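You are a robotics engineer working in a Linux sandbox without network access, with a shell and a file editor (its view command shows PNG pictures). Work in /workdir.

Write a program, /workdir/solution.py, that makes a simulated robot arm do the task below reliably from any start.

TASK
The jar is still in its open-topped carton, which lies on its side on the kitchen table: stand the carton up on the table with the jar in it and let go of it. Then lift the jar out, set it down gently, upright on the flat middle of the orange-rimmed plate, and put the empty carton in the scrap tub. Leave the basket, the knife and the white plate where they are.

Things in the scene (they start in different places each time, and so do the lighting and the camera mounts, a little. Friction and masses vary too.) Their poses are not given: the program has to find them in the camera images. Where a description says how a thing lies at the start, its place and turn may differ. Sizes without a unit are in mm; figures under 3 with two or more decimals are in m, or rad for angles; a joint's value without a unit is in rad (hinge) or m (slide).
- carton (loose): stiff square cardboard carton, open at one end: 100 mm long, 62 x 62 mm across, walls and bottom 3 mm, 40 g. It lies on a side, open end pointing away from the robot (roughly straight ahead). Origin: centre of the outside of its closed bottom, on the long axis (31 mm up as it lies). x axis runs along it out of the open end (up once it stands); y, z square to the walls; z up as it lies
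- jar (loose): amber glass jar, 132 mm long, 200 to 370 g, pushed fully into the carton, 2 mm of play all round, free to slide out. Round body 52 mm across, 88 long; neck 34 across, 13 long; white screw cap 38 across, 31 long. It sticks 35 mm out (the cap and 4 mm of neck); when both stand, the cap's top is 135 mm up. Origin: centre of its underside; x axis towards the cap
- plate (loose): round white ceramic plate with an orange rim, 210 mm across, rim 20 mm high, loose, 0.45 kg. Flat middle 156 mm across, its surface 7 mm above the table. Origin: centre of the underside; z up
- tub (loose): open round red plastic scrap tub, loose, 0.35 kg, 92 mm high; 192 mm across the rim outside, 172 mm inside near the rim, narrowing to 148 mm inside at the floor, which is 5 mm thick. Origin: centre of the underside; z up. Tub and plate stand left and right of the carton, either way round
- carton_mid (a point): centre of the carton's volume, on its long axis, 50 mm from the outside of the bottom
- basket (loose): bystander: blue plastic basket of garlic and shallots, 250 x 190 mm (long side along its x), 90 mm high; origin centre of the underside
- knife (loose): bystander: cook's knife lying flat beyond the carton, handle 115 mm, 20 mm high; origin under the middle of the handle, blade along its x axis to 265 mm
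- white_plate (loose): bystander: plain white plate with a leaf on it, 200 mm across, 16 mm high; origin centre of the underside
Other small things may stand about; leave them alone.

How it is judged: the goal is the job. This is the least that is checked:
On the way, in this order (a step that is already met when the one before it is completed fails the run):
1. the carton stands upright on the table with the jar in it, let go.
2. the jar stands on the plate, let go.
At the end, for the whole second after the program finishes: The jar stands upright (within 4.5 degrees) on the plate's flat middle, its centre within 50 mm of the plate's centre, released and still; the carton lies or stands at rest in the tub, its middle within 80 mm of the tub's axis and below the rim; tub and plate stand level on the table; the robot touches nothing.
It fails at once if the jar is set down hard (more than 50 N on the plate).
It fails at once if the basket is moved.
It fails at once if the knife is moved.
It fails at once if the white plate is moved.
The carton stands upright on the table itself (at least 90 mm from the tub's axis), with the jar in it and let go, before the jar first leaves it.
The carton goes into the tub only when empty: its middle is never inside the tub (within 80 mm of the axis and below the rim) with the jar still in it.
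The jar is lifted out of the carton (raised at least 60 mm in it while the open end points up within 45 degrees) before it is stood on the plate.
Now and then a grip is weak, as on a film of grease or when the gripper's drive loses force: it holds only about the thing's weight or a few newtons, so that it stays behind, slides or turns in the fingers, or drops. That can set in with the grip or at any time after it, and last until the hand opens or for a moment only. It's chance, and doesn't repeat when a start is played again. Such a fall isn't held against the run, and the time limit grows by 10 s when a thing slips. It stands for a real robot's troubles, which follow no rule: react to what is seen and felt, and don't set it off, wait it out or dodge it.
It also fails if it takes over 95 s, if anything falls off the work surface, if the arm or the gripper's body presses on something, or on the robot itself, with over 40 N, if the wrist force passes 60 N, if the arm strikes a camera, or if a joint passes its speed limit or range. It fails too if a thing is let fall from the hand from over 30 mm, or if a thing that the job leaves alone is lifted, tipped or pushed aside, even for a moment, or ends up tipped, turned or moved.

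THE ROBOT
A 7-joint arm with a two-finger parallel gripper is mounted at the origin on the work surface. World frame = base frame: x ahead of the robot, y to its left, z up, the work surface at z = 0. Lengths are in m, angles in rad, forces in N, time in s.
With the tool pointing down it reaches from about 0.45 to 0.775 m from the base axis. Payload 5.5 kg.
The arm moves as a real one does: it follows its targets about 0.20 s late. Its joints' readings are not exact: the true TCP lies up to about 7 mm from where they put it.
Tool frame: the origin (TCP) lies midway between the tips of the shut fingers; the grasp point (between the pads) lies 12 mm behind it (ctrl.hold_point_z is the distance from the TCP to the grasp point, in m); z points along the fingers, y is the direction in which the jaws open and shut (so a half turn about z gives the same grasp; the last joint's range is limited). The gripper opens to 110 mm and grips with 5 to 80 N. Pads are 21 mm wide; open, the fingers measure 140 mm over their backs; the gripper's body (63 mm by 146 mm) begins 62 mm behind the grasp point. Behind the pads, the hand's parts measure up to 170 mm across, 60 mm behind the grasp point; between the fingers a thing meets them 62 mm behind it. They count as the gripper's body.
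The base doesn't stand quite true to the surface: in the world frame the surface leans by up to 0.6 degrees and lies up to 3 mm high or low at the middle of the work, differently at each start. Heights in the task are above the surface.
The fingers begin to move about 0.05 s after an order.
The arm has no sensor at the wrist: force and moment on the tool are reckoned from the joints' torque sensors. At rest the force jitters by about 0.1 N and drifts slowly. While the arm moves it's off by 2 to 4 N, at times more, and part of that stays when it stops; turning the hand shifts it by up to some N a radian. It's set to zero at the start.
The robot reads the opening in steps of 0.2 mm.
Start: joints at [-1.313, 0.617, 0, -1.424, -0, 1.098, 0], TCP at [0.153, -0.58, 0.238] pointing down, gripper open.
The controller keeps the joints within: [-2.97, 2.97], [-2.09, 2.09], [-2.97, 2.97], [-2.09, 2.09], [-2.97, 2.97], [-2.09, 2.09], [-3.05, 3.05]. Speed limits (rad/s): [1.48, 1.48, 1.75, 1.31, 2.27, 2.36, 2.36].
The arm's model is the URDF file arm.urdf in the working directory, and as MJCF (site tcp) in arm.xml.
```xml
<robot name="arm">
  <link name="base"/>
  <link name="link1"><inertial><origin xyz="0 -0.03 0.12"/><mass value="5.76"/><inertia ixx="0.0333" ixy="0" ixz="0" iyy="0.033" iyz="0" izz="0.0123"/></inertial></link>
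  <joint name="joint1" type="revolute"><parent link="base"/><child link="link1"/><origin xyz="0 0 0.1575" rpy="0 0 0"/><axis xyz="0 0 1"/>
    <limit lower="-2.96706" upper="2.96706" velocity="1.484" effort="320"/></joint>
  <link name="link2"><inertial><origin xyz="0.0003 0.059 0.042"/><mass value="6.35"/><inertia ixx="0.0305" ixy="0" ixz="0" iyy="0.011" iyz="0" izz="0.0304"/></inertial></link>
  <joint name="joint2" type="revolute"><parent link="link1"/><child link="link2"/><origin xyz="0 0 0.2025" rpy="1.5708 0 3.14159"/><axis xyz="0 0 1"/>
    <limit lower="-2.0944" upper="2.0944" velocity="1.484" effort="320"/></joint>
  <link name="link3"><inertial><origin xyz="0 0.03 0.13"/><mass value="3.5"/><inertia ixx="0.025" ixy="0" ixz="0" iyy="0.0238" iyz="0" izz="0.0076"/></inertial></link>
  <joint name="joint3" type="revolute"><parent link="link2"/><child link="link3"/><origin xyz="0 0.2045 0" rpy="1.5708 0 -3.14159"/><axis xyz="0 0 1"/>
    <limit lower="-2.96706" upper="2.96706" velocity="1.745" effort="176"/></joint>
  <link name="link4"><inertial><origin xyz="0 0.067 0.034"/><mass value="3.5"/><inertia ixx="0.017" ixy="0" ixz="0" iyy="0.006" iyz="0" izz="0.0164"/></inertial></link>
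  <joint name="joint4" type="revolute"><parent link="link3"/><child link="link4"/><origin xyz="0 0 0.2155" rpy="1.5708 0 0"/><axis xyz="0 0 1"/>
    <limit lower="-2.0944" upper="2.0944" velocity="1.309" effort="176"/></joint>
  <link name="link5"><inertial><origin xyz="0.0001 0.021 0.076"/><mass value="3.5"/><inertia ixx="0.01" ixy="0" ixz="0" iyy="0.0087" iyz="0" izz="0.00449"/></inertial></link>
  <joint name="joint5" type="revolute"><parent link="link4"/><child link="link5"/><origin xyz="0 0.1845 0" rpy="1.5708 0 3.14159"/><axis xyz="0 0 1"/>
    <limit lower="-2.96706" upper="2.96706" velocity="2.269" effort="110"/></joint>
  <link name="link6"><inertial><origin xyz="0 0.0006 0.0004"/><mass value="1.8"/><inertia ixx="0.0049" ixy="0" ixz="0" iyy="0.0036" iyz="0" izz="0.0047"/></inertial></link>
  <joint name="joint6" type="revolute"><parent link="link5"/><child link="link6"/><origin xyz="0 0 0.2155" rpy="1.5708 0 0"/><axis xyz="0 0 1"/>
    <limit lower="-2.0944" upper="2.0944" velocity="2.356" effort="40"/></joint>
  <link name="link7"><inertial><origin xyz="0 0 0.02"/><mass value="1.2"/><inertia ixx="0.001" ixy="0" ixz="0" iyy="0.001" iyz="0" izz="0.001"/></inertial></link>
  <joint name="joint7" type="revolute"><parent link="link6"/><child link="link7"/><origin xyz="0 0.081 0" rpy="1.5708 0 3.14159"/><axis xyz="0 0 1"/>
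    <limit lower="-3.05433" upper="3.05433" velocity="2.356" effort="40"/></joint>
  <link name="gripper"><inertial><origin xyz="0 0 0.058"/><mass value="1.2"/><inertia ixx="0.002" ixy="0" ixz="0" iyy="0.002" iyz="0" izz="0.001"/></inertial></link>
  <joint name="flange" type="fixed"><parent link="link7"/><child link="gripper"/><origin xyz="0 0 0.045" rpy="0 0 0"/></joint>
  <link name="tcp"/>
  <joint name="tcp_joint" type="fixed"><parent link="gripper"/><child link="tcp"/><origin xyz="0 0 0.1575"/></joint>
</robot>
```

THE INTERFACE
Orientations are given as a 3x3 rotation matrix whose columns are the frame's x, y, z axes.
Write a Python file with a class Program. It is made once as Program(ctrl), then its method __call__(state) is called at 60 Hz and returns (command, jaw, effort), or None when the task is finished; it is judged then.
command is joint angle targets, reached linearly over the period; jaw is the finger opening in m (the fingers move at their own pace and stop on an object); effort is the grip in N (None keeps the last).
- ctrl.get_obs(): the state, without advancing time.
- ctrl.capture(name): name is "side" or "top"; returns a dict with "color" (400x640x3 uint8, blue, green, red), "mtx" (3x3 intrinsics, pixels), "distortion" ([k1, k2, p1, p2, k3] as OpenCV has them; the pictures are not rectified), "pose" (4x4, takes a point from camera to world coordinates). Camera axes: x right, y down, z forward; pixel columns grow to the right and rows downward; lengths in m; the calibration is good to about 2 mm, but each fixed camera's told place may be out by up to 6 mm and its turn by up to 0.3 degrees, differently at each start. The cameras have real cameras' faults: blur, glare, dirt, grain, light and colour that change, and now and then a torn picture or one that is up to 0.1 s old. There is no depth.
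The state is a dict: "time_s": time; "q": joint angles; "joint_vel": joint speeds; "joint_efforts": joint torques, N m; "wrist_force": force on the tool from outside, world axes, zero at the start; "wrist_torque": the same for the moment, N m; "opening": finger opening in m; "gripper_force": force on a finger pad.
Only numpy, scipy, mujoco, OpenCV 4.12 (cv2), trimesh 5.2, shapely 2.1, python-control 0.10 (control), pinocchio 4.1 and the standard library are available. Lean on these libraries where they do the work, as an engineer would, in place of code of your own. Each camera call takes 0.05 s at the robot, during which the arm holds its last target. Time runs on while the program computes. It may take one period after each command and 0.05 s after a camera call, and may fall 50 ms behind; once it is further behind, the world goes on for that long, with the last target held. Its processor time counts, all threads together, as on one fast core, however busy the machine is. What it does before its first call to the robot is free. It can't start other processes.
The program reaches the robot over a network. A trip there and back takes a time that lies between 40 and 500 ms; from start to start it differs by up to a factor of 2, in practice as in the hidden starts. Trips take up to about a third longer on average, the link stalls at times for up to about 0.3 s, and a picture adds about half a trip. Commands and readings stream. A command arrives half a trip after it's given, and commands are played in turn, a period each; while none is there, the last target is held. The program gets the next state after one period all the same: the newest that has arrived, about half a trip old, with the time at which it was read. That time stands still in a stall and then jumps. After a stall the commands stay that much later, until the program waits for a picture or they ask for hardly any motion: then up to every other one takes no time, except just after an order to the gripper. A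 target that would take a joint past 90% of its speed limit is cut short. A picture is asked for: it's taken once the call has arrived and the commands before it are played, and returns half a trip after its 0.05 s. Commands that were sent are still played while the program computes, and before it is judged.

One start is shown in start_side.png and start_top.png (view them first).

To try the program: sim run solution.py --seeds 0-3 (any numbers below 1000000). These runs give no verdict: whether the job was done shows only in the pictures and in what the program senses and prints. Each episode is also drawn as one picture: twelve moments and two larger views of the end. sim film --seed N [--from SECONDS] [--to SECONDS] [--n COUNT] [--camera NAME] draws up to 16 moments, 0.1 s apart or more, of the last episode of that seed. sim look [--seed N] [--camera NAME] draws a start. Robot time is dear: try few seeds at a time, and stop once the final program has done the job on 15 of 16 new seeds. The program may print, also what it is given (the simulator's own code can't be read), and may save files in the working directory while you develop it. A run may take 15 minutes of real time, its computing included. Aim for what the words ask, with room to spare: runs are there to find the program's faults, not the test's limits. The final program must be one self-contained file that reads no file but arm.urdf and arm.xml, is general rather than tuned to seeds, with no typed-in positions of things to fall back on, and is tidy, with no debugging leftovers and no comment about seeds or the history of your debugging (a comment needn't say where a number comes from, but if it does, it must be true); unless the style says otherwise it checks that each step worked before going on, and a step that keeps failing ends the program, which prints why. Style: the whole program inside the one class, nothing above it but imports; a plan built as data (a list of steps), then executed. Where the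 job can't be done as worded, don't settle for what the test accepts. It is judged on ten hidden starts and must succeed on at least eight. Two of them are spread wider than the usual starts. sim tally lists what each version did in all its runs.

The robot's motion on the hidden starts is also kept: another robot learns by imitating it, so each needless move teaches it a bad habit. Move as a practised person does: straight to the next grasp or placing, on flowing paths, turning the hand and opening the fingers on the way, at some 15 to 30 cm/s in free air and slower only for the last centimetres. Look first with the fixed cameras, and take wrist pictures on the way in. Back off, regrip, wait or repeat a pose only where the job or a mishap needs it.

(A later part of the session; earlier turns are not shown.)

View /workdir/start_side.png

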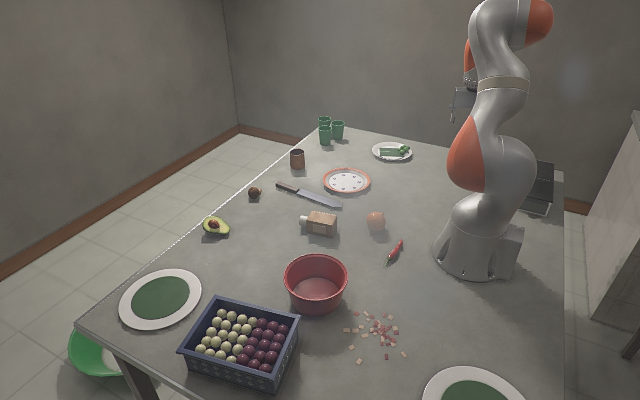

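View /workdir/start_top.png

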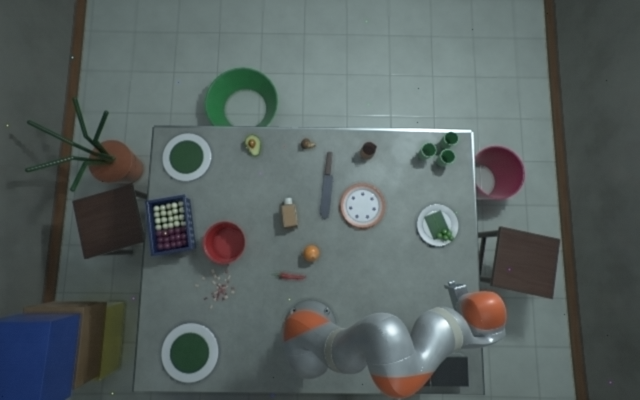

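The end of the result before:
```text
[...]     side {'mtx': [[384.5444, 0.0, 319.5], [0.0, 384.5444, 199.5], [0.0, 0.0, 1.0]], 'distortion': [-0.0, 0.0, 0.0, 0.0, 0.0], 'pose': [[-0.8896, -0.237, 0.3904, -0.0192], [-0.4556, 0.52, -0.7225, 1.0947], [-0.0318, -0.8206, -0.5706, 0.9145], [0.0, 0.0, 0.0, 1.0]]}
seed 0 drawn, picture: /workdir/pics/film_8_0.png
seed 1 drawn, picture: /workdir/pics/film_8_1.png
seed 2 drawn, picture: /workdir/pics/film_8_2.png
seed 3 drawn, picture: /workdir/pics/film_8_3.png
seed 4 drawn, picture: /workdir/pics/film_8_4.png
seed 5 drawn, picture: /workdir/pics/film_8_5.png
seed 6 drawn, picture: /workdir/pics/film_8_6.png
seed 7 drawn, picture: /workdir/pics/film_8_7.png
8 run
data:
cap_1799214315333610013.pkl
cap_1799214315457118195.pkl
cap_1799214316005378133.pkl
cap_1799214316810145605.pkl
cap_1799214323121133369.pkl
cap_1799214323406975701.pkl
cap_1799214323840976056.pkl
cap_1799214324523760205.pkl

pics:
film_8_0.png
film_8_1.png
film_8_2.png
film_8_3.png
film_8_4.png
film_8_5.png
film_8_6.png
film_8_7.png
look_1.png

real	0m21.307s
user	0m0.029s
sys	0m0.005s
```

```bash
cd /workdir; cat > dev/mont.py <<'E'
import pickle,glob,cv2,numpy as np
fs=sorted(glob.glob('data/cap_*.pkl'))
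def proj(d,P):
    T=np.linalg.inv(d['pose']); return cv2.projectPoints(np.asarray(P,float).reshape(-1,3),cv2.Rodrigues(T[:3,:3])[0],T[:3,3],np.array(d['mtx']),np.array(d['distortion'],float))[0].reshape(-1,2)
def ortho(d,z,res=.002):
    X,Y=np.meshgrid(np.arange(.95,.15,-res),np.arange(.6,-.6,-res),indexing='ij')
    uv=proj(d,np.stack([X,Y,X*0+z],-1)).reshape(*X.shape,2).astype('f4')
    return cv2.remap(d['color'],uv[...,0],uv[...,1],cv2.INTER_CUBIC)
t=[];s=[]
for f in fs:
    o=pickle.load(open(f,'rb'))
    t.append(ortho(o[0][1],.03)); s.append(cv2.resize(o[1][1]['color'][120:340,200:480],None,fx=2,fy=2,interpolation=cv2.INTER_CUBIC))
t.append(t[0]*0); s.append(s[0]*0)
cv2.imwrite('/tmp/t.png',np.vstack([np.hstack(t[i:i+3]) for i in (0,3,6)]))
cv2.imwrite('/tmp/s.png',np.vstack([np.hstack(s[i:i+3]) for i in (0,3,6)]))
E
python dev/mont.py
```

View /tmp/t.png

View /tmp/s.png

View /workdir/pics/film_8_0.png

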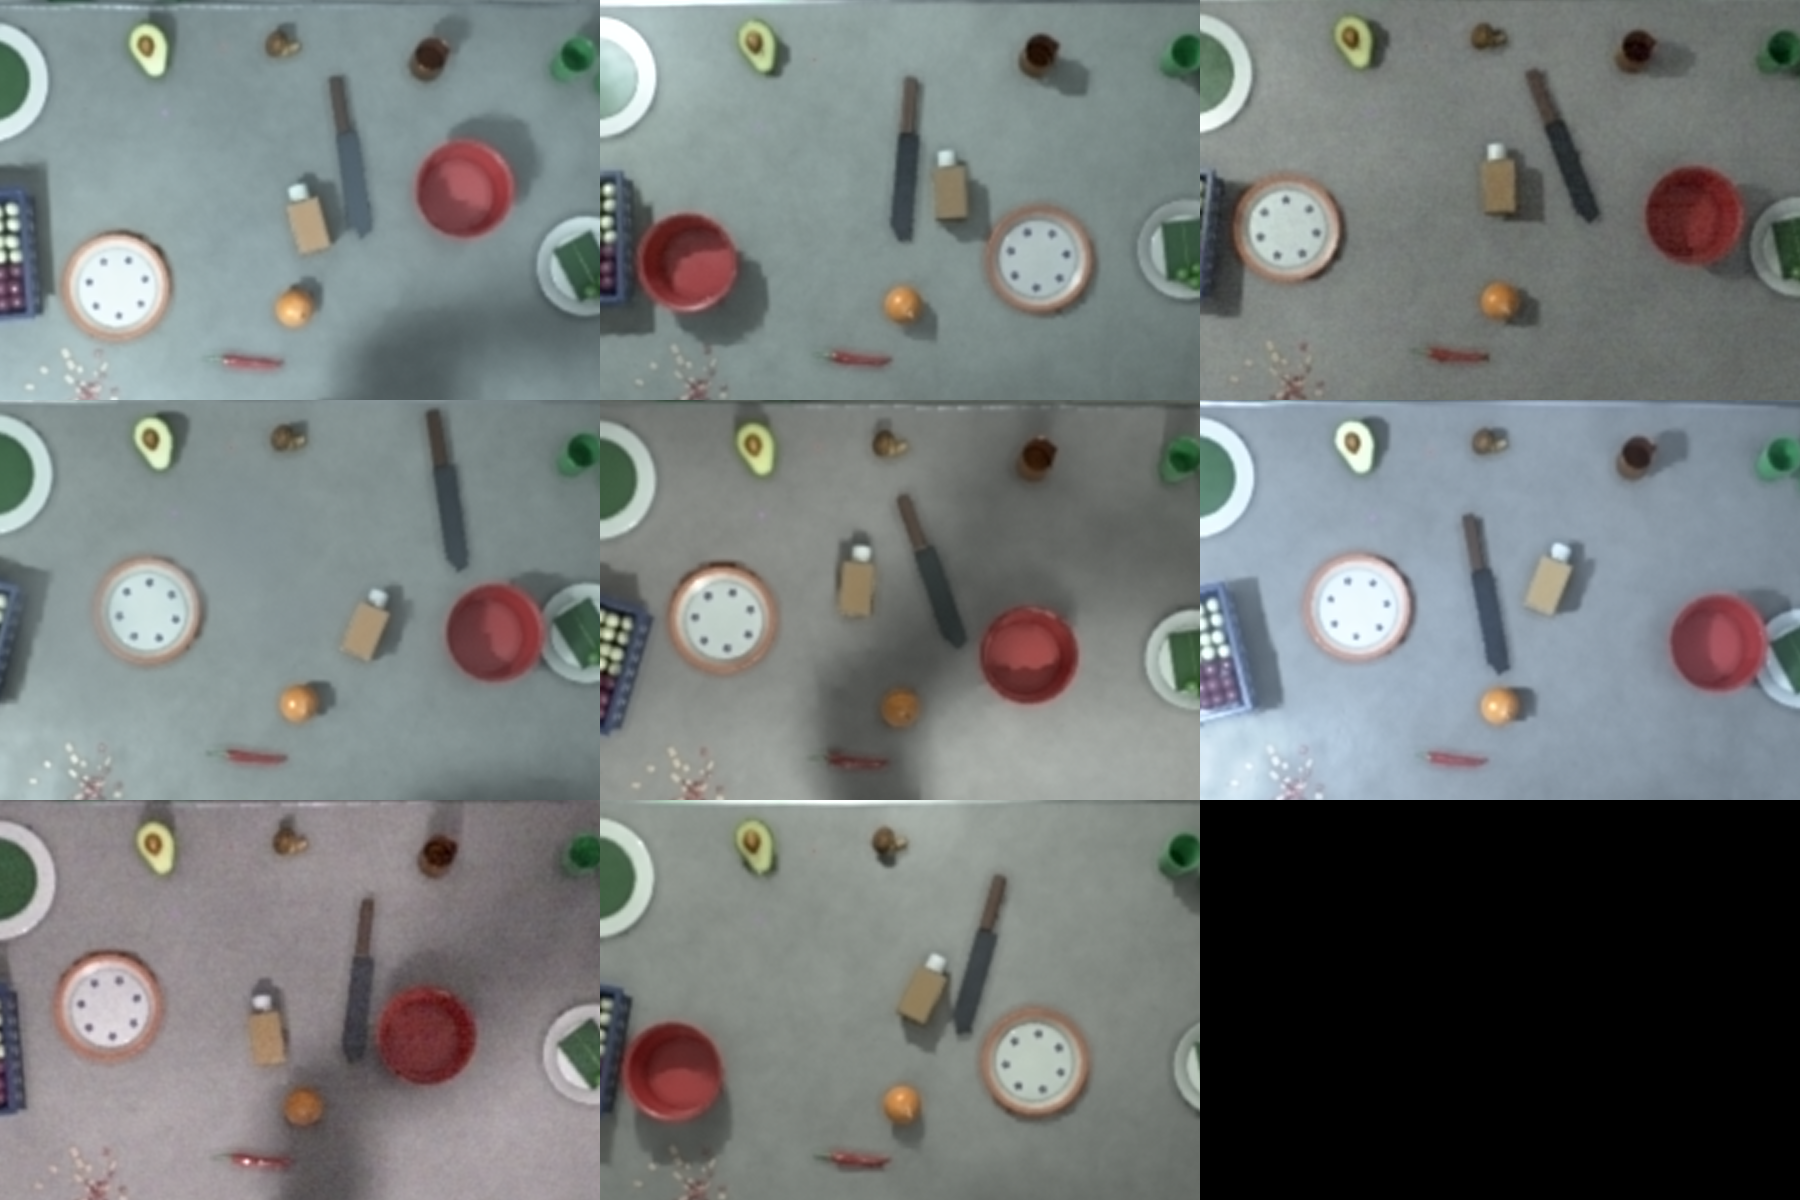

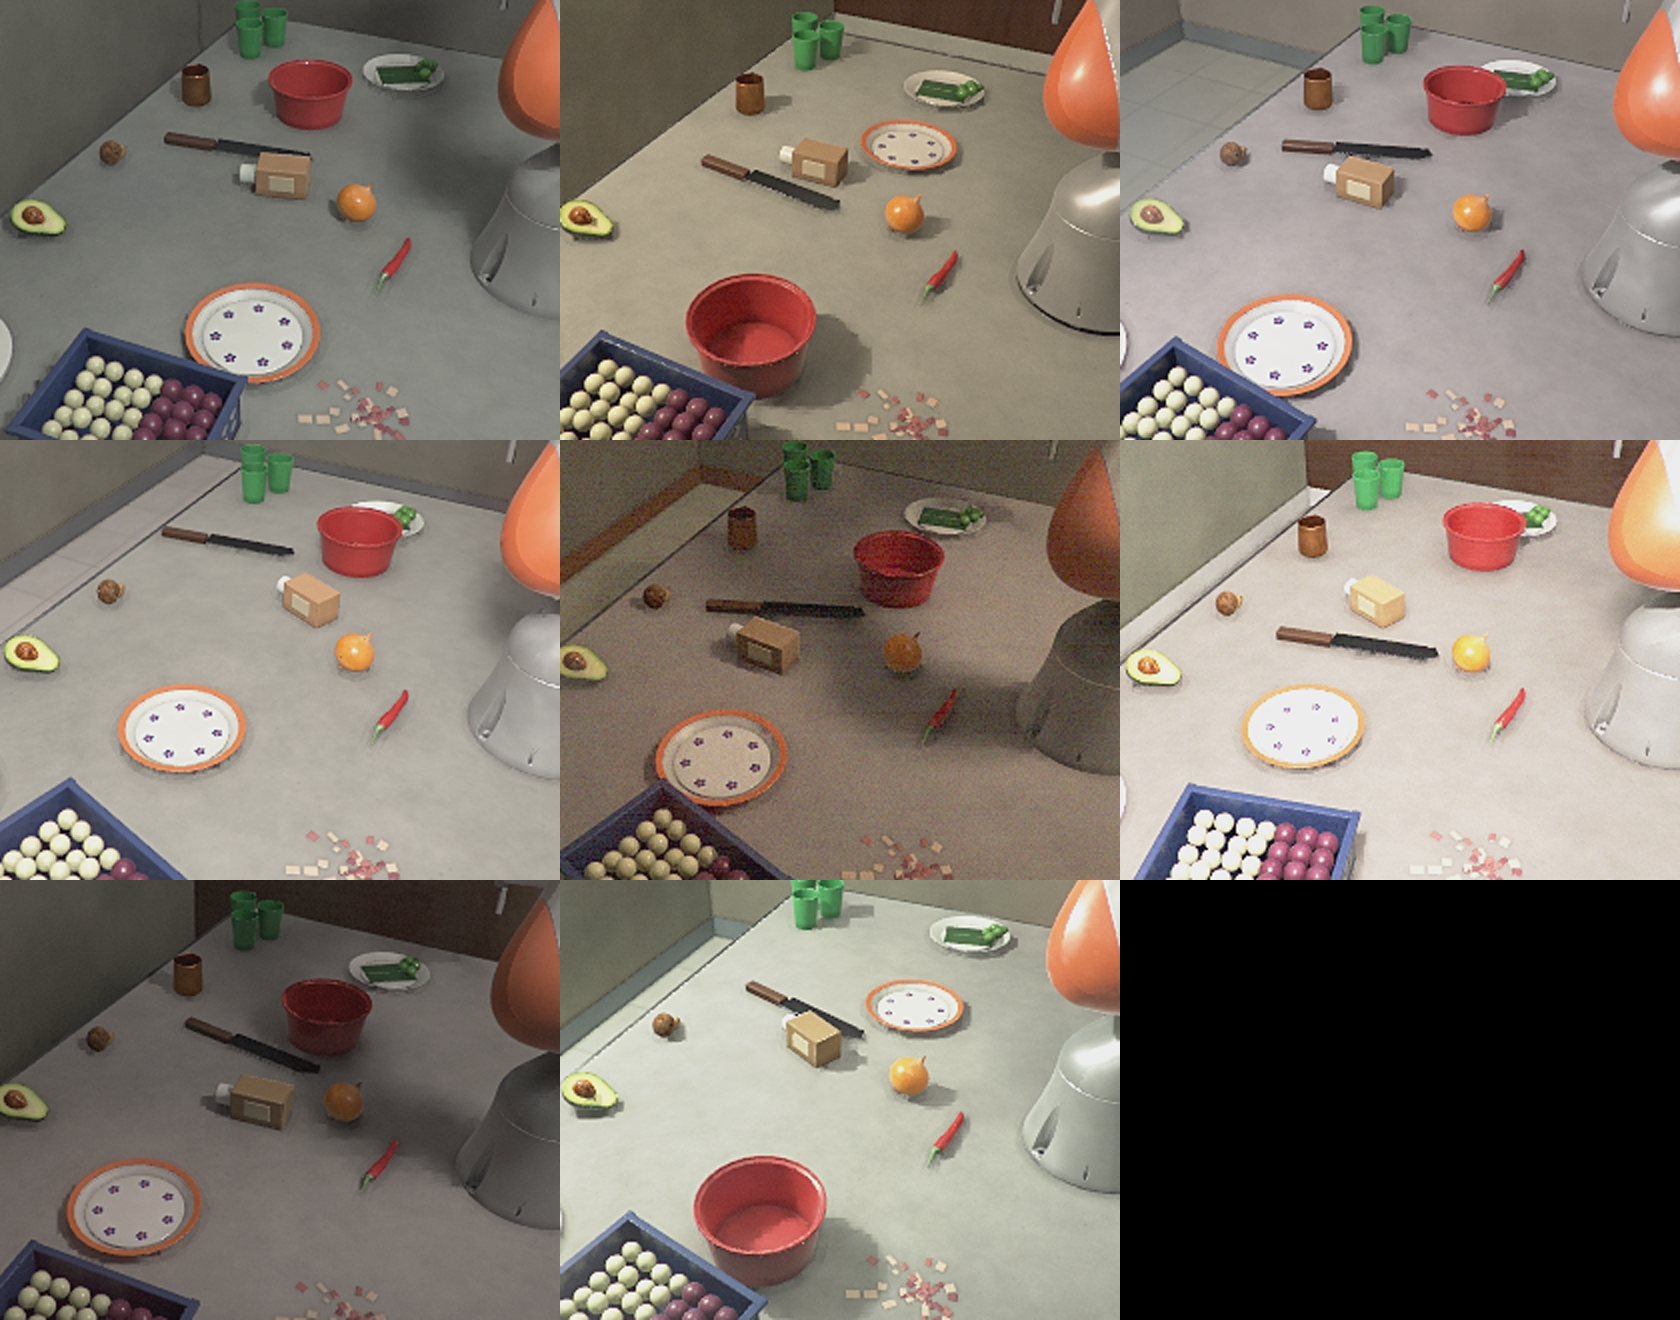

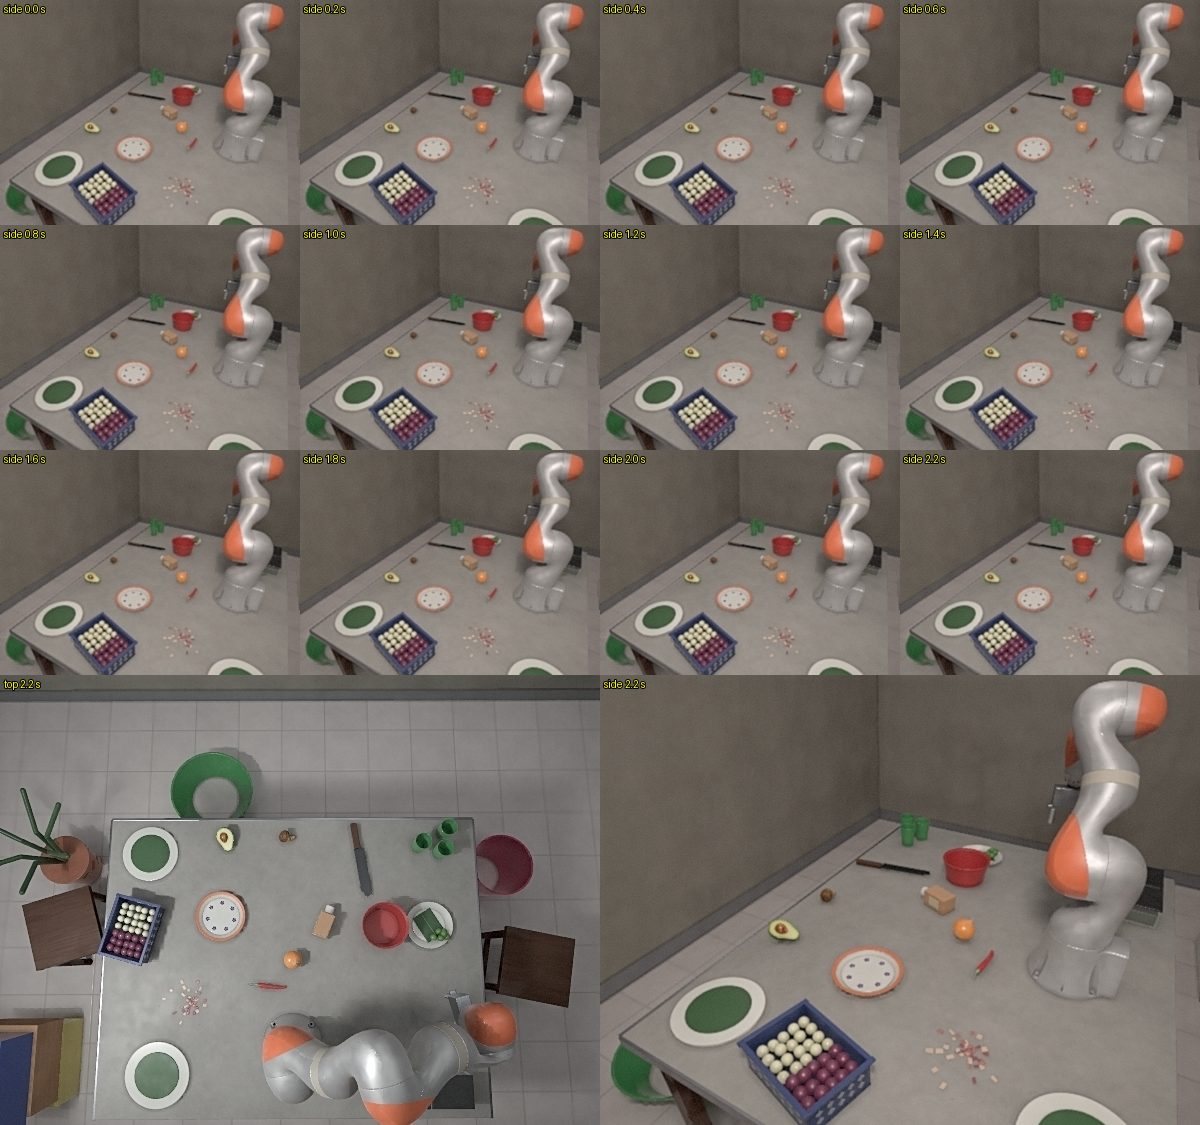

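```bash
cd /workdir; cat > dev/chroma.py <<'E'
import pickle,glob,cv2,numpy as np
import sys
fs=sorted(glob.glob('data/cap_*.pkl'))
def proj(d,P):
    T=np.linalg.inv(d['pose']); return cv2.projectPoints(np.asarray(P,float).reshape(-1,3),cv2.Rodrigues(T[:3,:3])[0],T[:3,3],np.array(d['mtx']),np.array(d['distortion'],float))[0].reshape(-1,2)
C=[(308,225),(352,192),(298,185),(366,228),(257,188),(348,186),(267,237),(322,192)]
PL=[(117,285),(440,258),(88,228),(148,210),(123,218),(158,207),(108,205),(435,262)]
TB=[(465,188),(88,262),(494,215),(494,232),(429,255),(518,242),(427,235),(73,270)]
ON=[(294,308),(302,303),(300,300),(298,302),(300,307),(298,305),(303,307),(302,304)]
w=lambda p,z:[.95-p[1]*.002,.6-p[0]*.002,z]
for k,f in enumerate(fs):
    o=pickle.load(open(f,'rb'))
    for n,d in o[:2]:
        im=cv2.GaussianBlur(d['color'].astype('f4'),(0,0),1)
        X,Y=np.meshgrid(np.arange(.3,.8,.01),np.arange(-.4,.4,.01))
        uv=proj(d,np.stack([X,Y,0*X],-1)).round().astype(int)
        tab=np.median(im[uv[:,1],uv[:,0]],0)
        L=np.log(im+8)-np.log(tab+8)
        F=np.dstack([L.mean(2),L[...,2]-L[...,1],L[...,1]-L[...,0]])
        g=lambda P:np.round(F[tuple(proj(d,P)[0].round().astype(int)[::-1])].astype(float),2)
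        pr=np.array(w(PL[k],.02))
        print(k,n.ljust(4),tab.round(),'sd',np.round((np.percentile(F[uv[:,1],uv[:,0]],80,0)-np.percentile(F[uv[:,1],uv[:,0]],20,0)).astype(float),2),'ctop',g(w(C[k],.062)),'cside',g(np.array(w(C[k],.05))+[0,.031,0]),'rim',g(pr+[.098,0,0]),'tub',g(w(TB[k],.05)),'onion',g(w(ON[k],.035)),'plate',g(pr))
E
python dev/chroma.py; python -c "
import mujoco,pinocchio,scipy;print(mujoco.__version__,scipy.__version__)"
```

```text
0 top  [154. 152. 136.] sd [0.22 0.07 0.01] ctop [0.06 0.23 0.21] cside [0.06 0.14 0.11] rim [0.15 0.19 0.07] tub [-0.2   0.65 -0.04] onion [0.21 0.32 0.36] plate [0.48 0.06 0.01]
0 side [108. 114. 114.] sd [0.17 0.03 0.01] ctop [0.04 0.21 0.21] cside [0.12 0.07 0.13] rim [0.11 0.45 0.24] tub [-0.49  0.89 -0.03] onion [0.01 0.44 0.54] plate [ 0.55  0.   -0.  ]
1 top  [144. 146. 132.] sd [0.18 0.03 0.01] ctop [-0.16  0.18  0.2 ] cside [-0.14  0.13  0.14] rim [-0.18  0.21  0.07] tub [-0.35  0.69 -0.04] onion [0.02 0.39 0.43] plate [ 0.25  0.01 -0.01]
1 side [129. 151. 164.] sd [0.28 0.09 0.01] ctop [-0.11  0.16  0.17] cside [-0.13  0.12  0.15] rim [-0.23  0.36  0.18] tub [-0.45  0.82 -0.06] onion [-0.13  0.36  0.49] plate [ 0.22  0.   -0.01]
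2 top  [116. 120. 116.] sd [0.16 0.02 0.02] ctop [-0.08  0.18  0.25] cside [-0.06  0.08  0.12] rim [0.12 0.15 0.06] tub [-0.6   0.82  0.01] onion [-0.03  0.38  0.5 ] plate [ 0.52 -0.03 -0.01]
2 side [159. 162. 172.] sd [0.15 0.01 0.  ] ctop [-0.08  0.15  0.25] cside [-0.05  0.11  0.22] rim [-0.01  0.26  0.17] tub [-0.6   0.88 -0.  ] onion [-0.05  0.25  0.49] plate [ 0.34 -0.05 -0.01]
3 top  [147. 147. 134.] sd [0.1  0.02 0.01] ctop [0.01 0.21 0.22] cside [0.   0.14 0.13] rim [0.19 0.14 0.05] tub [-0.35  0.68 -0.03] onion [0.07 0.35 0.39] plate [0.42 0.   0.01]
3 side [155. 165. 171.] sd [0.11 0.02 0.01] ctop [0.01 0.18 0.2 ] cside [-0.11  0.18  0.19] rim [-0.04  0.21  0.11] tub [-0.59  0.94 -0.04] onion [-0.02  0.24  0.46] plate [ 0.32 -0.03 -0.03]
4 top  [105. 113. 118.] sd [0.43 0.05 0.01] ctop [0.08 0.09 0.21] cside [-0.11  0.03  0.11] rim [0.28 0.12 0.06] tub [-0.13  0.62 -0.04] onion [-0.26  0.3   0.46] plate [ 0.55 -0.11 -0.03]
4 side [ 74.  87. 111.] sd [0.46 0.1  0.05] ctop [0.14 0.06 0.19] cside [-0.4   0.08  0.27] rim [0.19 0.29 0.18] tub [-0.74  0.87  0.08] onion [-0.3   0.24  0.45] plate [ 0.57 -0.11 -0.01]
5 top  [173. 161. 146.] sd [0.14 0.03 0.01] ctop [0.05 0.15 0.25] cside [0.03 0.11 0.17] rim [0.14 0.18 0.08] tub [-0.35  0.71 -0.03] onion [0.13 0.3  0.39] plate [0.42 0.04 0.06]
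5 side [196. 207. 218.] sd [0.09 0.03 0.02] ctop [0.01 0.01 0.19] cside [-0.05  0.04  0.21] rim [-0.07  0.09  0.23] tub [-0.54  0.86 -0.02] onion [ 0.05 -0.03  0.16] plate [ 0.13 -0.05 -0.06]
6 top  [136. 134. 142.] sd [0.4  0.04 0.02] ctop [-0.04  0.15  0.26] cside [-0.03  0.07  0.16] rim [0.04 0.18 0.07] tub [-0.71  0.7  -0.09] onion [-0.27  0.32  0.42] plate [ 0.39 -0.03 -0.01]
6 side [86. 90. 97.] sd [0.51 0.07 0.01] ctop [-0.04  0.12  0.22] cside [-0.26  0.05  0.15] rim [0.17 0.28 0.13] tub [-1.06  0.87 -0.02] onion [-0.4   0.35  0.43] plate [ 0.47 -0.01 -0.  ]
7 top  [133. 139. 134.] sd [0.11 0.01 0.  ] ctop [-0.12  0.16  0.24] cside [-0.1   0.1   0.14] rim [-0.13  0.21  0.1 ] tub [-0.61  0.79 -0.03] onion [-0.01  0.37  0.44] plate [ 0.33 -0.02  0.01]
7 side [191. 207. 207.] sd [0.18 0.04 0.03] ctop [-0.13  0.12  0.23] cside [-0.22  0.12  0.21] rim [-0.25  0.29  0.16] tub [-0.8   0.75 -0.04] onion [-0.26  0.3   0.45] plate [ 0.14 -0.   -0.05]
3.10.0 1.16.1
```

```bash
cd /workdir; cat > dev/kin.py <<'E'
import mujoco,numpy as np,time,cv2
m=mujoco.MjModel.from_xml_path('arm.xml');d=mujoco.MjData(m)
def fk(q):
    d.qpos[:]=q;mujoco.mj_kinematics(m,d);R=d.site_xmat[0].reshape(3,3).copy();return d.site_xpos[0]-.0125*R[:,2],R
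q0=np.array([-1.313,.617,0,-1.424,0,1.098,0]);print(fk(q0))
def hand(yaw,t):
    c,s=np.cos(yaw),np.sin(yaw)
    y=np.array([-s,c,0]);z=np.array([np.sin(t)*c,np.sin(t)*s,-np.cos(t)]);return np.c_[np.cross(y,z),y,z]
J=np.zeros((6,7));W=np.array([0,0,1,0,.3,0,0])*1e-5
def ik(p,q,n=4):
    R=hand(p[3],p[4])
    for _ in range(n):
        x,Rn=fk(q);mujoco.mj_comPos(m,d);mujoco.mj_jac(m,d,J[:3],J[3:],x,m.site_bodyid[0]);J[3:]*=.3
        e=np.r_[p[:3]-x,.3*cv2.Rodrigues(R@Rn.T)[0].ravel()]
        q=q+np.linalg.solve(J.T@J+np.diag(W+3e-5),J.T@e-W*q)
    return q,np.linalg.norm(e)
np.set_printoptions(precision=2,suppress=True)
r=np.radians
for x,y,yaw,a,X,Y,yaw2 in [(.52,0,0,45,.63,0,0),(.52,.1,-25,45,.63,.05,-10),(.6,-.1,25,35,.65,-.05,25),(.5,-.1,25,45,.57,-.08,40),(.64,.1,-25,25,.66,.1,-25)]:
    q=q0;P=np.array([[.153,-.58,.25,-1.313,0],[x,y,.042,r(yaw),r(-a)],[X,Y,.065,r(yaw2),r(90-a)],[X,Y,.124,r(yaw2),0]])
    for k in range(3):
        Q=[]
        for s in np.linspace(0,1,31): q,e=ik(P[k]*(1-s)+P[k+1]*s,q);Q.append(q)
        print(q,'err %.1e'%e,'maxstep',np.abs(np.diff(Q,axis=0)).max(0)*30)
    print()
E
python dev/kin.py
```

```text
(array([ 0.1530461 , -0.58046273,  0.25033149]), array([[-2.54949109e-01,  9.66954246e-01,  6.62228365e-04],
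       [ 9.66951004e-01,  2.54949969e-01, -2.50390548e-03],
       [-2.58999713e-03,  1.97391162e-06, -9.99996646e-01]]))
[-0.    1.27  0.01 -0.98 -0.01  1.68  0.01] err 7.7e-07 maxstep [1.51 1.72 0.19 2.78 0.13 1.85 0.36]
[-0.    0.85  0.   -1.98 -0.   -0.47 -0.  ] err 1.6e-10 maxstep [0.04 1.   0.08 1.26 0.06 2.46 0.04]
[ 0.    0.84 -0.   -1.39 -0.    0.91  0.  ] err 4.2e-11 maxstep [0.   0.38 0.   0.82 0.   1.47 0.  ]

[-0.01  1.23  0.08 -1.07  0.26  1.56  0.38] err 1.1e-06 maxstep [1.51 1.77 0.15 2.93 0.43 1.78 0.48]
[ 0.48  0.9  -0.36 -1.95  0.24 -0.39  0.28] err 3.1e-05 maxstep [1.44 0.87 1.65 1.02 2.66 2.56 2.94]
[ 0.08  0.85  0.   -1.38 -0.    0.92  0.26] err 7.5e-08 maxstep [0.99 0.58 1.01 0.8  1.73 1.45 1.95]

[-0.03  1.29 -0.05 -0.85 -0.23  1.56 -0.42] err 7.2e-07 maxstep [1.46 1.57 0.24 2.55 0.4  1.35 0.8 ]
[-0.97  1.24  0.86 -1.86 -0.37 -0.24 -0.85] err 3.1e-05 maxstep [2.26 1.38 2.54 1.71 3.6  2.02 2.13]
[-0.07  0.89 -0.01 -1.3   0.01  0.96 -0.52] err 4.1e-07 maxstep [1.65 1.51 1.89 0.92 2.5  1.38 2.74]

[ 0.    1.19 -0.05 -1.16 -0.28  1.51 -0.35] err 4.0e-06 maxstep [1.53 1.22 0.23 1.62 0.4  1.   0.84]
[-1.08  1.11  0.81 -1.89  0.42  0.15 -1.81] err 3.2e-05 maxstep [2.3  1.68 2.17 1.23 1.56 1.8  2.72]
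[-0.13  0.74 -0.01 -1.58  0.01  0.82 -0.85] err 7.2e-07 maxstep [1.55 1.06 1.58 0.5  1.13 0.87 1.5 ]

[ 0.05  1.26  0.05 -0.84  0.16  1.43  0.46] err 5.1e-07 maxstep [1.62 2.12 0.16 3.84 0.28 2.07 0.63]
[ 1.24  1.57 -1.09 -1.78  0.37 -0.13  1.24] err 3.8e-05 maxstep [2.38 2.2  2.63 1.95 2.68 2.22 2.22]
[ 0.14  0.92  0.01 -1.24 -0.01  0.99  0.59] err 7.1e-07 maxstep [1.98 1.9  2.29 1.07 2.03 1.57 1.41]
```

```bash
cd /workdir; cat > solution.py <<'E'
import cv2
import mujoco
import numpy as np
from scipy.optimize import minimize
from scipy.signal import fftconvolve


class Program:
    RATE = 60
    JOINT_SPEED = np.array([1.48, 1.48, 1.75, 1.31, 2.27, 2.36, 2.36])
    JOINT_RANGE = np.array([2.97, 2.09, 2.97, 2.09, 2.97, 2.09, 3.05])
    CELL = 0.005

    def __init__(self, ctrl):
        self.model = mujoco.MjModel.from_xml_path("arm.xml")
        self.data = mujoco.MjData(self.model)
        self.grid = np.stack(np.meshgrid(np.arange(0.2, 0.95, self.CELL),
                                         np.arange(-0.7, 0.7, self.CELL), indexing="ij"), -1)
        self.box = np.array([[x, y, z] for x in (0, 0.1) for y in (-0.031, 0.031) for z in (-0.031, 0.031)])
        self.ctrl = ctrl
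        self.hold = ctrl.hold_point_z
        self.jaw, self.effort = 0.11, 25.0
        self.run = self._execute()

    def __call__(self, state):
        self.state = state
        return next(self.run, None)

    def _fk(self, q):
        self.data.qpos[:] = q
        mujoco.mj_kinematics(self.model, self.data)
        rot = self.data.site_xmat[0].reshape(3, 3).copy()
        return self.data.site_xpos[0] - self.hold * rot[:, 2], rot

    def _ik(self, pose, q):
        c, s, tilt = np.cos(pose[3]), np.sin(pose[3]), pose[4]
        goal = np.array([[-np.cos(tilt) * c, -s, np.sin(tilt) * c],
                         [-np.cos(tilt) * s, c, np.sin(tilt) * s],
                         [-np.sin(tilt), 0, -np.cos(tilt)]])
        jac, posture = np.zeros((6, 7)), 1e-5 * np.array([0, 0, 1, 0, 0.5, 0, 0])
        for _ in range(3):
            point, rot = self._fk(q)
            mujoco.mj_comPos(self.model, self.data)
            mujoco.mj_jac(self.model, self.data, jac[:3], jac[3:], point, self.model.site_bodyid[0])
            jac[3:] *= 0.3
            error = np.concatenate([pose[:3] - point, 0.3 * cv2.Rodrigues(goal @ rot.T)[0].ravel()])
            q = q + np.linalg.solve(jac.T @ jac + np.diag(posture + 3e-5), jac.T @ error - posture * q)
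        return q, np.linalg.norm(error)

    def _path(self, legs, pose, q):
        times, joints, poses = [0.0], [q], [pose]
        for goal, speed in legs:
            goal = np.asarray(goal, float)
            a, b = (np.r_[np.hypot(*p[:2]), np.arctan2(p[1], p[0]), p[2:]] for p in (poses[-1], goal))
            count = int(max(np.linalg.norm((goal - poses[-1])[:3]) / 0.02, np.abs(b - a)[3:].max() / 0.07)) + 1
            for r, azimuth, *rest in np.linspace(a, b, count + 1)[1:]:
                pose = np.array([r * np.cos(azimuth), r * np.sin(azimuth), *rest])
                q, error = self._ik(pose, q)
                if error > 0.002 or np.any(np.abs(q) > self.JOINT_RANGE - 0.03):
                    return None
                step = pose - poses[-1]
                times.append(times[-1] + max(np.linalg.norm(step[:3]) / speed, np.linalg.norm(step[3:]) / 1.0,
                                             np.max(np.abs(q - joints[-1]) / self.JOINT_SPEED) / 0.7, 1e-4))
                joints.append(q)
                poses.append(pose)
        table = np.hstack([joints, poses])
        window = np.hanning(27)[1:-1]
        ticks = np.arange(-len(window) + 1, np.ceil(times[-1] * self.RATE) + len(window)) / self.RATE
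        return np.stack([np.convolve(np.interp(ticks, times, column), window / window.sum(), "valid")
                         for column in table.T], 1)

    def _tick(self):
        return self.q, self.jaw, self.effort

    def _move(self, legs):
        for row in self._path(legs, self.pose, self.q):
            self.q, self.pose = row[:7], row[7:]
            yield self._tick()

    def _wait(self, seconds):
        for _ in range(int(seconds * self.RATE)):
            yield self._tick()

    @staticmethod
    def _project(view, points):
        pose, mtx, dist = view["pose"], view["mtx"], view["distortion"]
        local = (points - pose[:3, 3]) @ pose[:3, :3]
        xy = local[..., :2] / local[..., 2:]
        r2 = np.sum(xy * xy, -1, keepdims=True)
        return (xy * (1 + r2 * (dist[0] + r2 * (dist[1] + r2 * dist[4]))) * np.diag(mtx)[:2] + mtx[:2, 2]).astype(np.float32)

    def _ortho(self, view, image, height):
        uv = self._project(view, np.dstack([self.grid, np.full(self.grid.shape[:2], height)]))
        return cv2.remap(image, uv, None, cv2.INTER_LINEAR)

    def _view(self, name):
        view = {key: np.asarray(value) for key, value in self.ctrl.capture(name).items()}
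        blue, green, red = cv2.split(cv2.log(cv2.GaussianBlur(view["color"].astype(np.float32), (0, 0), 0.7) + 8))
        tones = cv2.merge([green, red - green, green - blue])
        view["tones"] = tones - np.median(self._ortho(view, tones, 0)[20:120:3, 60:220:3], (0, 1))
        light, red, yellow = cv2.split(view["tones"])
        ramp = lambda v, lo, hi: np.clip((v - lo) / (hi - lo), 0, 1)
        view["card"] = 2 * ramp(yellow, 0.02, 0.18) * ramp(yellow, 0.42, 0.32) * ramp(red, 0.45, 0.3) - 1
        return view

    def _score(self, view, key, points):
        hull = cv2.convexHull(self._project(view, points))[:, 0]
        lo, hi = np.floor(hull.min(0)).astype(int) - 1, np.ceil(hull.max(0)).astype(int) + 2
        patch = view[key][lo[1]:hi[1], lo[0]:hi[0]]
        mask = np.zeros((patch.shape[0] * 4, patch.shape[1] * 4), np.uint8)
        cv2.fillConvexPoly(mask, np.round(((hull - lo) * 4 + 1.5) * 16).astype(np.int32), 255, cv2.LINE_8, 4)
        mask = cv2.resize(mask, patch.shape[::-1], interpolation=cv2.INTER_AREA) / 255
        return np.sum(mask * patch)

    def _execute(self):
        self.q = np.array(self.state["q"])
        point, rot = self._fk(self.q)
        self.pose = np.r_[point, np.arctan2(-rot[0, 1], rot[1, 1]), 0]
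        top, side = self._view("top"), self._view("side")
        def disc(r0, r1):
            d = np.hypot(*np.mgrid[-24:25, -24:25]) * self.CELL
            m = ((d >= r0) & (d <= r1)).astype(np.float32)
            return m / m.sum()
        def peak(score):
            i = np.unravel_index(np.argmax(score), score.shape)
            return self.grid[i], score[i]
        tub, s1 = peak(cv2.filter2D(np.clip(self._ortho(top, top["tones"], 0.085)[..., 1], 0, 0.6), -1, disc(0, 0.094) - 0.5 * disc(0.1, 0.115)))
        o = self._ortho(top, top["tones"], 0.018)
        plate, s2 = peak(cv2.filter2D(np.clip(o[..., 1], -0.05, 0.2), -1, disc(0.092, 0.105) - disc(0, 0.08)) + 0.3 * cv2.filter2D(o[..., 0], -1, disc(0, 0.075) - disc(0.108, 0.12)))
        mid, s3 = peak(cv2.filter2D(self._ortho(top, top["card"], 0.05), -1, disc(0, 0.04)))
        def lying(p):
            c, s = np.cos(p[2] * 20), np.sin(p[2] * 20)
            return (self.box - [0.05, 0, 0]) @ np.array([[c, s, 0], [-s, c, 0], [0, 0, 1]]) + [p[0], p[1], 0.031]
        fits = []
        for v in (top, side):
            p0 = fits[0] if fits else np.r_[mid, 0]
            r = minimize(lambda p: -self._score(v, "card", lying(p)), p0, method="Nelder-Mead",
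                         options=dict(initial_simplex=p0 + np.r_[np.zeros((1, 3)), 0.01 * np.eye(3)], xatol=4e-4, fatol=1))
            fits.append(r.x)
            print(r.x[:2], np.degrees(r.x[2] * 20), r.fun, r.nfev)
        print("tub", tub, s1, "plate", plate, s2, "carton", mid, s3)
        mid = np.array([(fits[0][0] + fits[1][0]) / 2, 0.7 * fits[0][1] + 0.3 * fits[1][1]])
        yaw = fits[0][2] * 20
        unit = lambda a: np.array([np.cos(a), np.sin(a)])
        g = mid + 0.015 * unit(yaw)
        a = np.radians(45 if np.hypot(*g) < 0.56 else 35)
        self.tag = "approach"
        yield from self._move([([*(g + 0.08 * np.sin(a) * unit(yaw)), 0.042 + 0.08 * np.cos(a), yaw, -a], 0.3),
                               ([*g, 0.042, yaw, -a], 0.12)])
        yield from self._wait(0.1)
        self.jaw, self.tag = 0.0, "close"
        yield from self._wait(1.0)
        s = g + (0.635 - np.hypot(*g)) * unit(yaw)
        az = np.arctan2(s[1], s[0])
        self.tag = "stand"
        yield from self._move([([*g, 0.07, yaw, -a + 0.1], 0.15), ([*(g + s) / 2, 0.1, az, -a + 0.8], 0.2),
                               ([*s, 0.088, az, np.pi / 2 - a], 0.2)])
        yield from self._touch(0.065)
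        self._view("top"), self._view("side")
        self.jaw, self.tag = 0.09, "open"
        yield from self._wait(0.5)
        s = s + 0.011 * unit(az)
        self.tag = "tocap"
        yield from self._move([([*s, 0.124, az, 0], 0.2)])
        yield from self._wait(0.1)
        self.jaw, self.effort, self.tag = 0.0, 15.0, "close"
        yield from self._wait(1.0)
        ap = np.arctan2(plate[1], plate[0])
        via = s + 0.09 * (plate - s) / np.linalg.norm(plate - s)
        self.tag = "carry"
        yield from self._move([([*s, 0.26, az, 0], 0.2), ([*via, 0.26, np.arctan2(via[1], via[0]), 0], 0.25), ([*plate, 0.17, ap, 0], 0.25), ([*plate, 0.15, ap, 0], 0.1)])
        self._view("top"), self._view("side")
        yield from self._touch(0.128)
        self.jaw, self.tag = 0.09, "open"
        yield from self._wait(0.5)
        self._view("top"), self._view("side")
        self.tag = "tocarton"
        yield from self._move([([*plate, 0.19, ap, 0], 0.2), ([*s, 0.15, az, 0], 0.3), ([*s, 0.08, az, 0], 0.15)])
        self._view("top"), self._view("side")
        self.jaw, self.tag = 0.0, "close"
        yield from self._wait(1.0)
        at = np.arctan2(tub[1], tub[0])
        self.tag = "totub"
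        yield from self._move([([*s, 0.2, az, 0], 0.25), ([*tub, 0.21, at, 0], 0.3), ([*tub, 0.105, at, 0], 0.2)])
        yield from self._touch(0.085)
        self.jaw, self.tag = 0.085, "open"
        yield from self._wait(0.5)
        yield from self._move([([*tub, 0.2, at, 0], 0.2)])
        self._view("top"), self._view("side")

    def _touch(self, z):
        self.tag = "touch"
        goal = self.pose.copy()
        goal[2] = z - 0.015
        forces = []
        for row in self._path([(goal, 0.015)], self.pose, self.q):
            self.q, self.pose = row[:7], row[7:]
            yield self._tick()
            forces.append(self.state["wrist_force"][2])
            if len(forces) > 40 and forces[-1] > np.median(forces[-20:]) + 5:
                break
        print("touch", z, self._fk(self.state["q"])[0][2], self.pose[2])
        self.tag = "touched"
        yield from self._wait(0.4)
E
cat > dev/logger.py <<'E'

import pickle as _pk, time as _tm
_Base = Program
class Program(_Base):
    def __init__(s, ctrl):
        s._log=[]; s._pics=[]; s.tag=''; s._id=_tm.time_ns()//1000%10**11
        class C:
            hold_point_z=ctrl.hold_point_z
            get_obs=staticmethod(ctrl.get_obs)
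            @staticmethod
            def capture(n):
                d=ctrl.capture(n); s._pics.append((n,dict(d),len(s._log),np.array(s.q))); return d
        _Base.__init__(s,C)
        print('log',s._id)
    def __call__(s, st):
        t=_tm.process_time(); r=None
        try:
            r=_Base.__call__(s,st)
        finally:
            s._log.append((dict(st),None if r is None else (np.array(r[0]),r[1],r[2]),s.tag,_tm.process_time()-t))
            if r is None: _pk.dump((s._log,s._pics),open('/workdir/data/run_%d.pkl'%s._id,'wb'))
        return r
E
cat solution.py dev/logger.py > dev/logged.py; time sim run dev/logged.py --seeds 0
```

```text
seed 0: stopped at 0.42 s: the program stopped with an error, or used up its computing time (0.42 s)
  peaks (forces smoothed over 0.04 s; joint_speed as a share of its limit): {'wrist_N': 0.03, 'joint_speed': 0.0}
  printed:
    Traceback (most recent call last):
      File "/workdir/dev/logged.py", line 222, in __call__
        r=_Base.__call__(s,st)
      File "/workdir/dev/logged.py", line 27, in __call__
        return next(self.run, None)
      File "/workdir/dev/logged.py", line 148, in _execute
        yield from self._move([([*(g + 0.08 * np.sin(a) * unit(yaw)), 0.042 + 0.08 * np.cos(a), yaw, -a], 0.3),
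      File "/workdir/dev/logged.py", line 76, in _move
        for row in self._path(legs, self.pose, self.q):
                   ~~~~~~~~~~^^^^^^^^^^^^^^^^^^^^^^^^^
    TypeError: 'NoneType' object is not iterable
    log 14748274831
    [0.80444159 0.62123028] -63.26474483764196 -412.7158482504826 57
    [0.78015035 0.63773992] -96.93421720754618 -1245.4415071033964 80
    tub [ 0.48 -0.38] 0.52890325 plate [0.53 0.31] 0.271145 carton [0.77  0.595] 1.0
1 run

real	0m3.475s
user	0m0.030s
sys	0m0.011s
```

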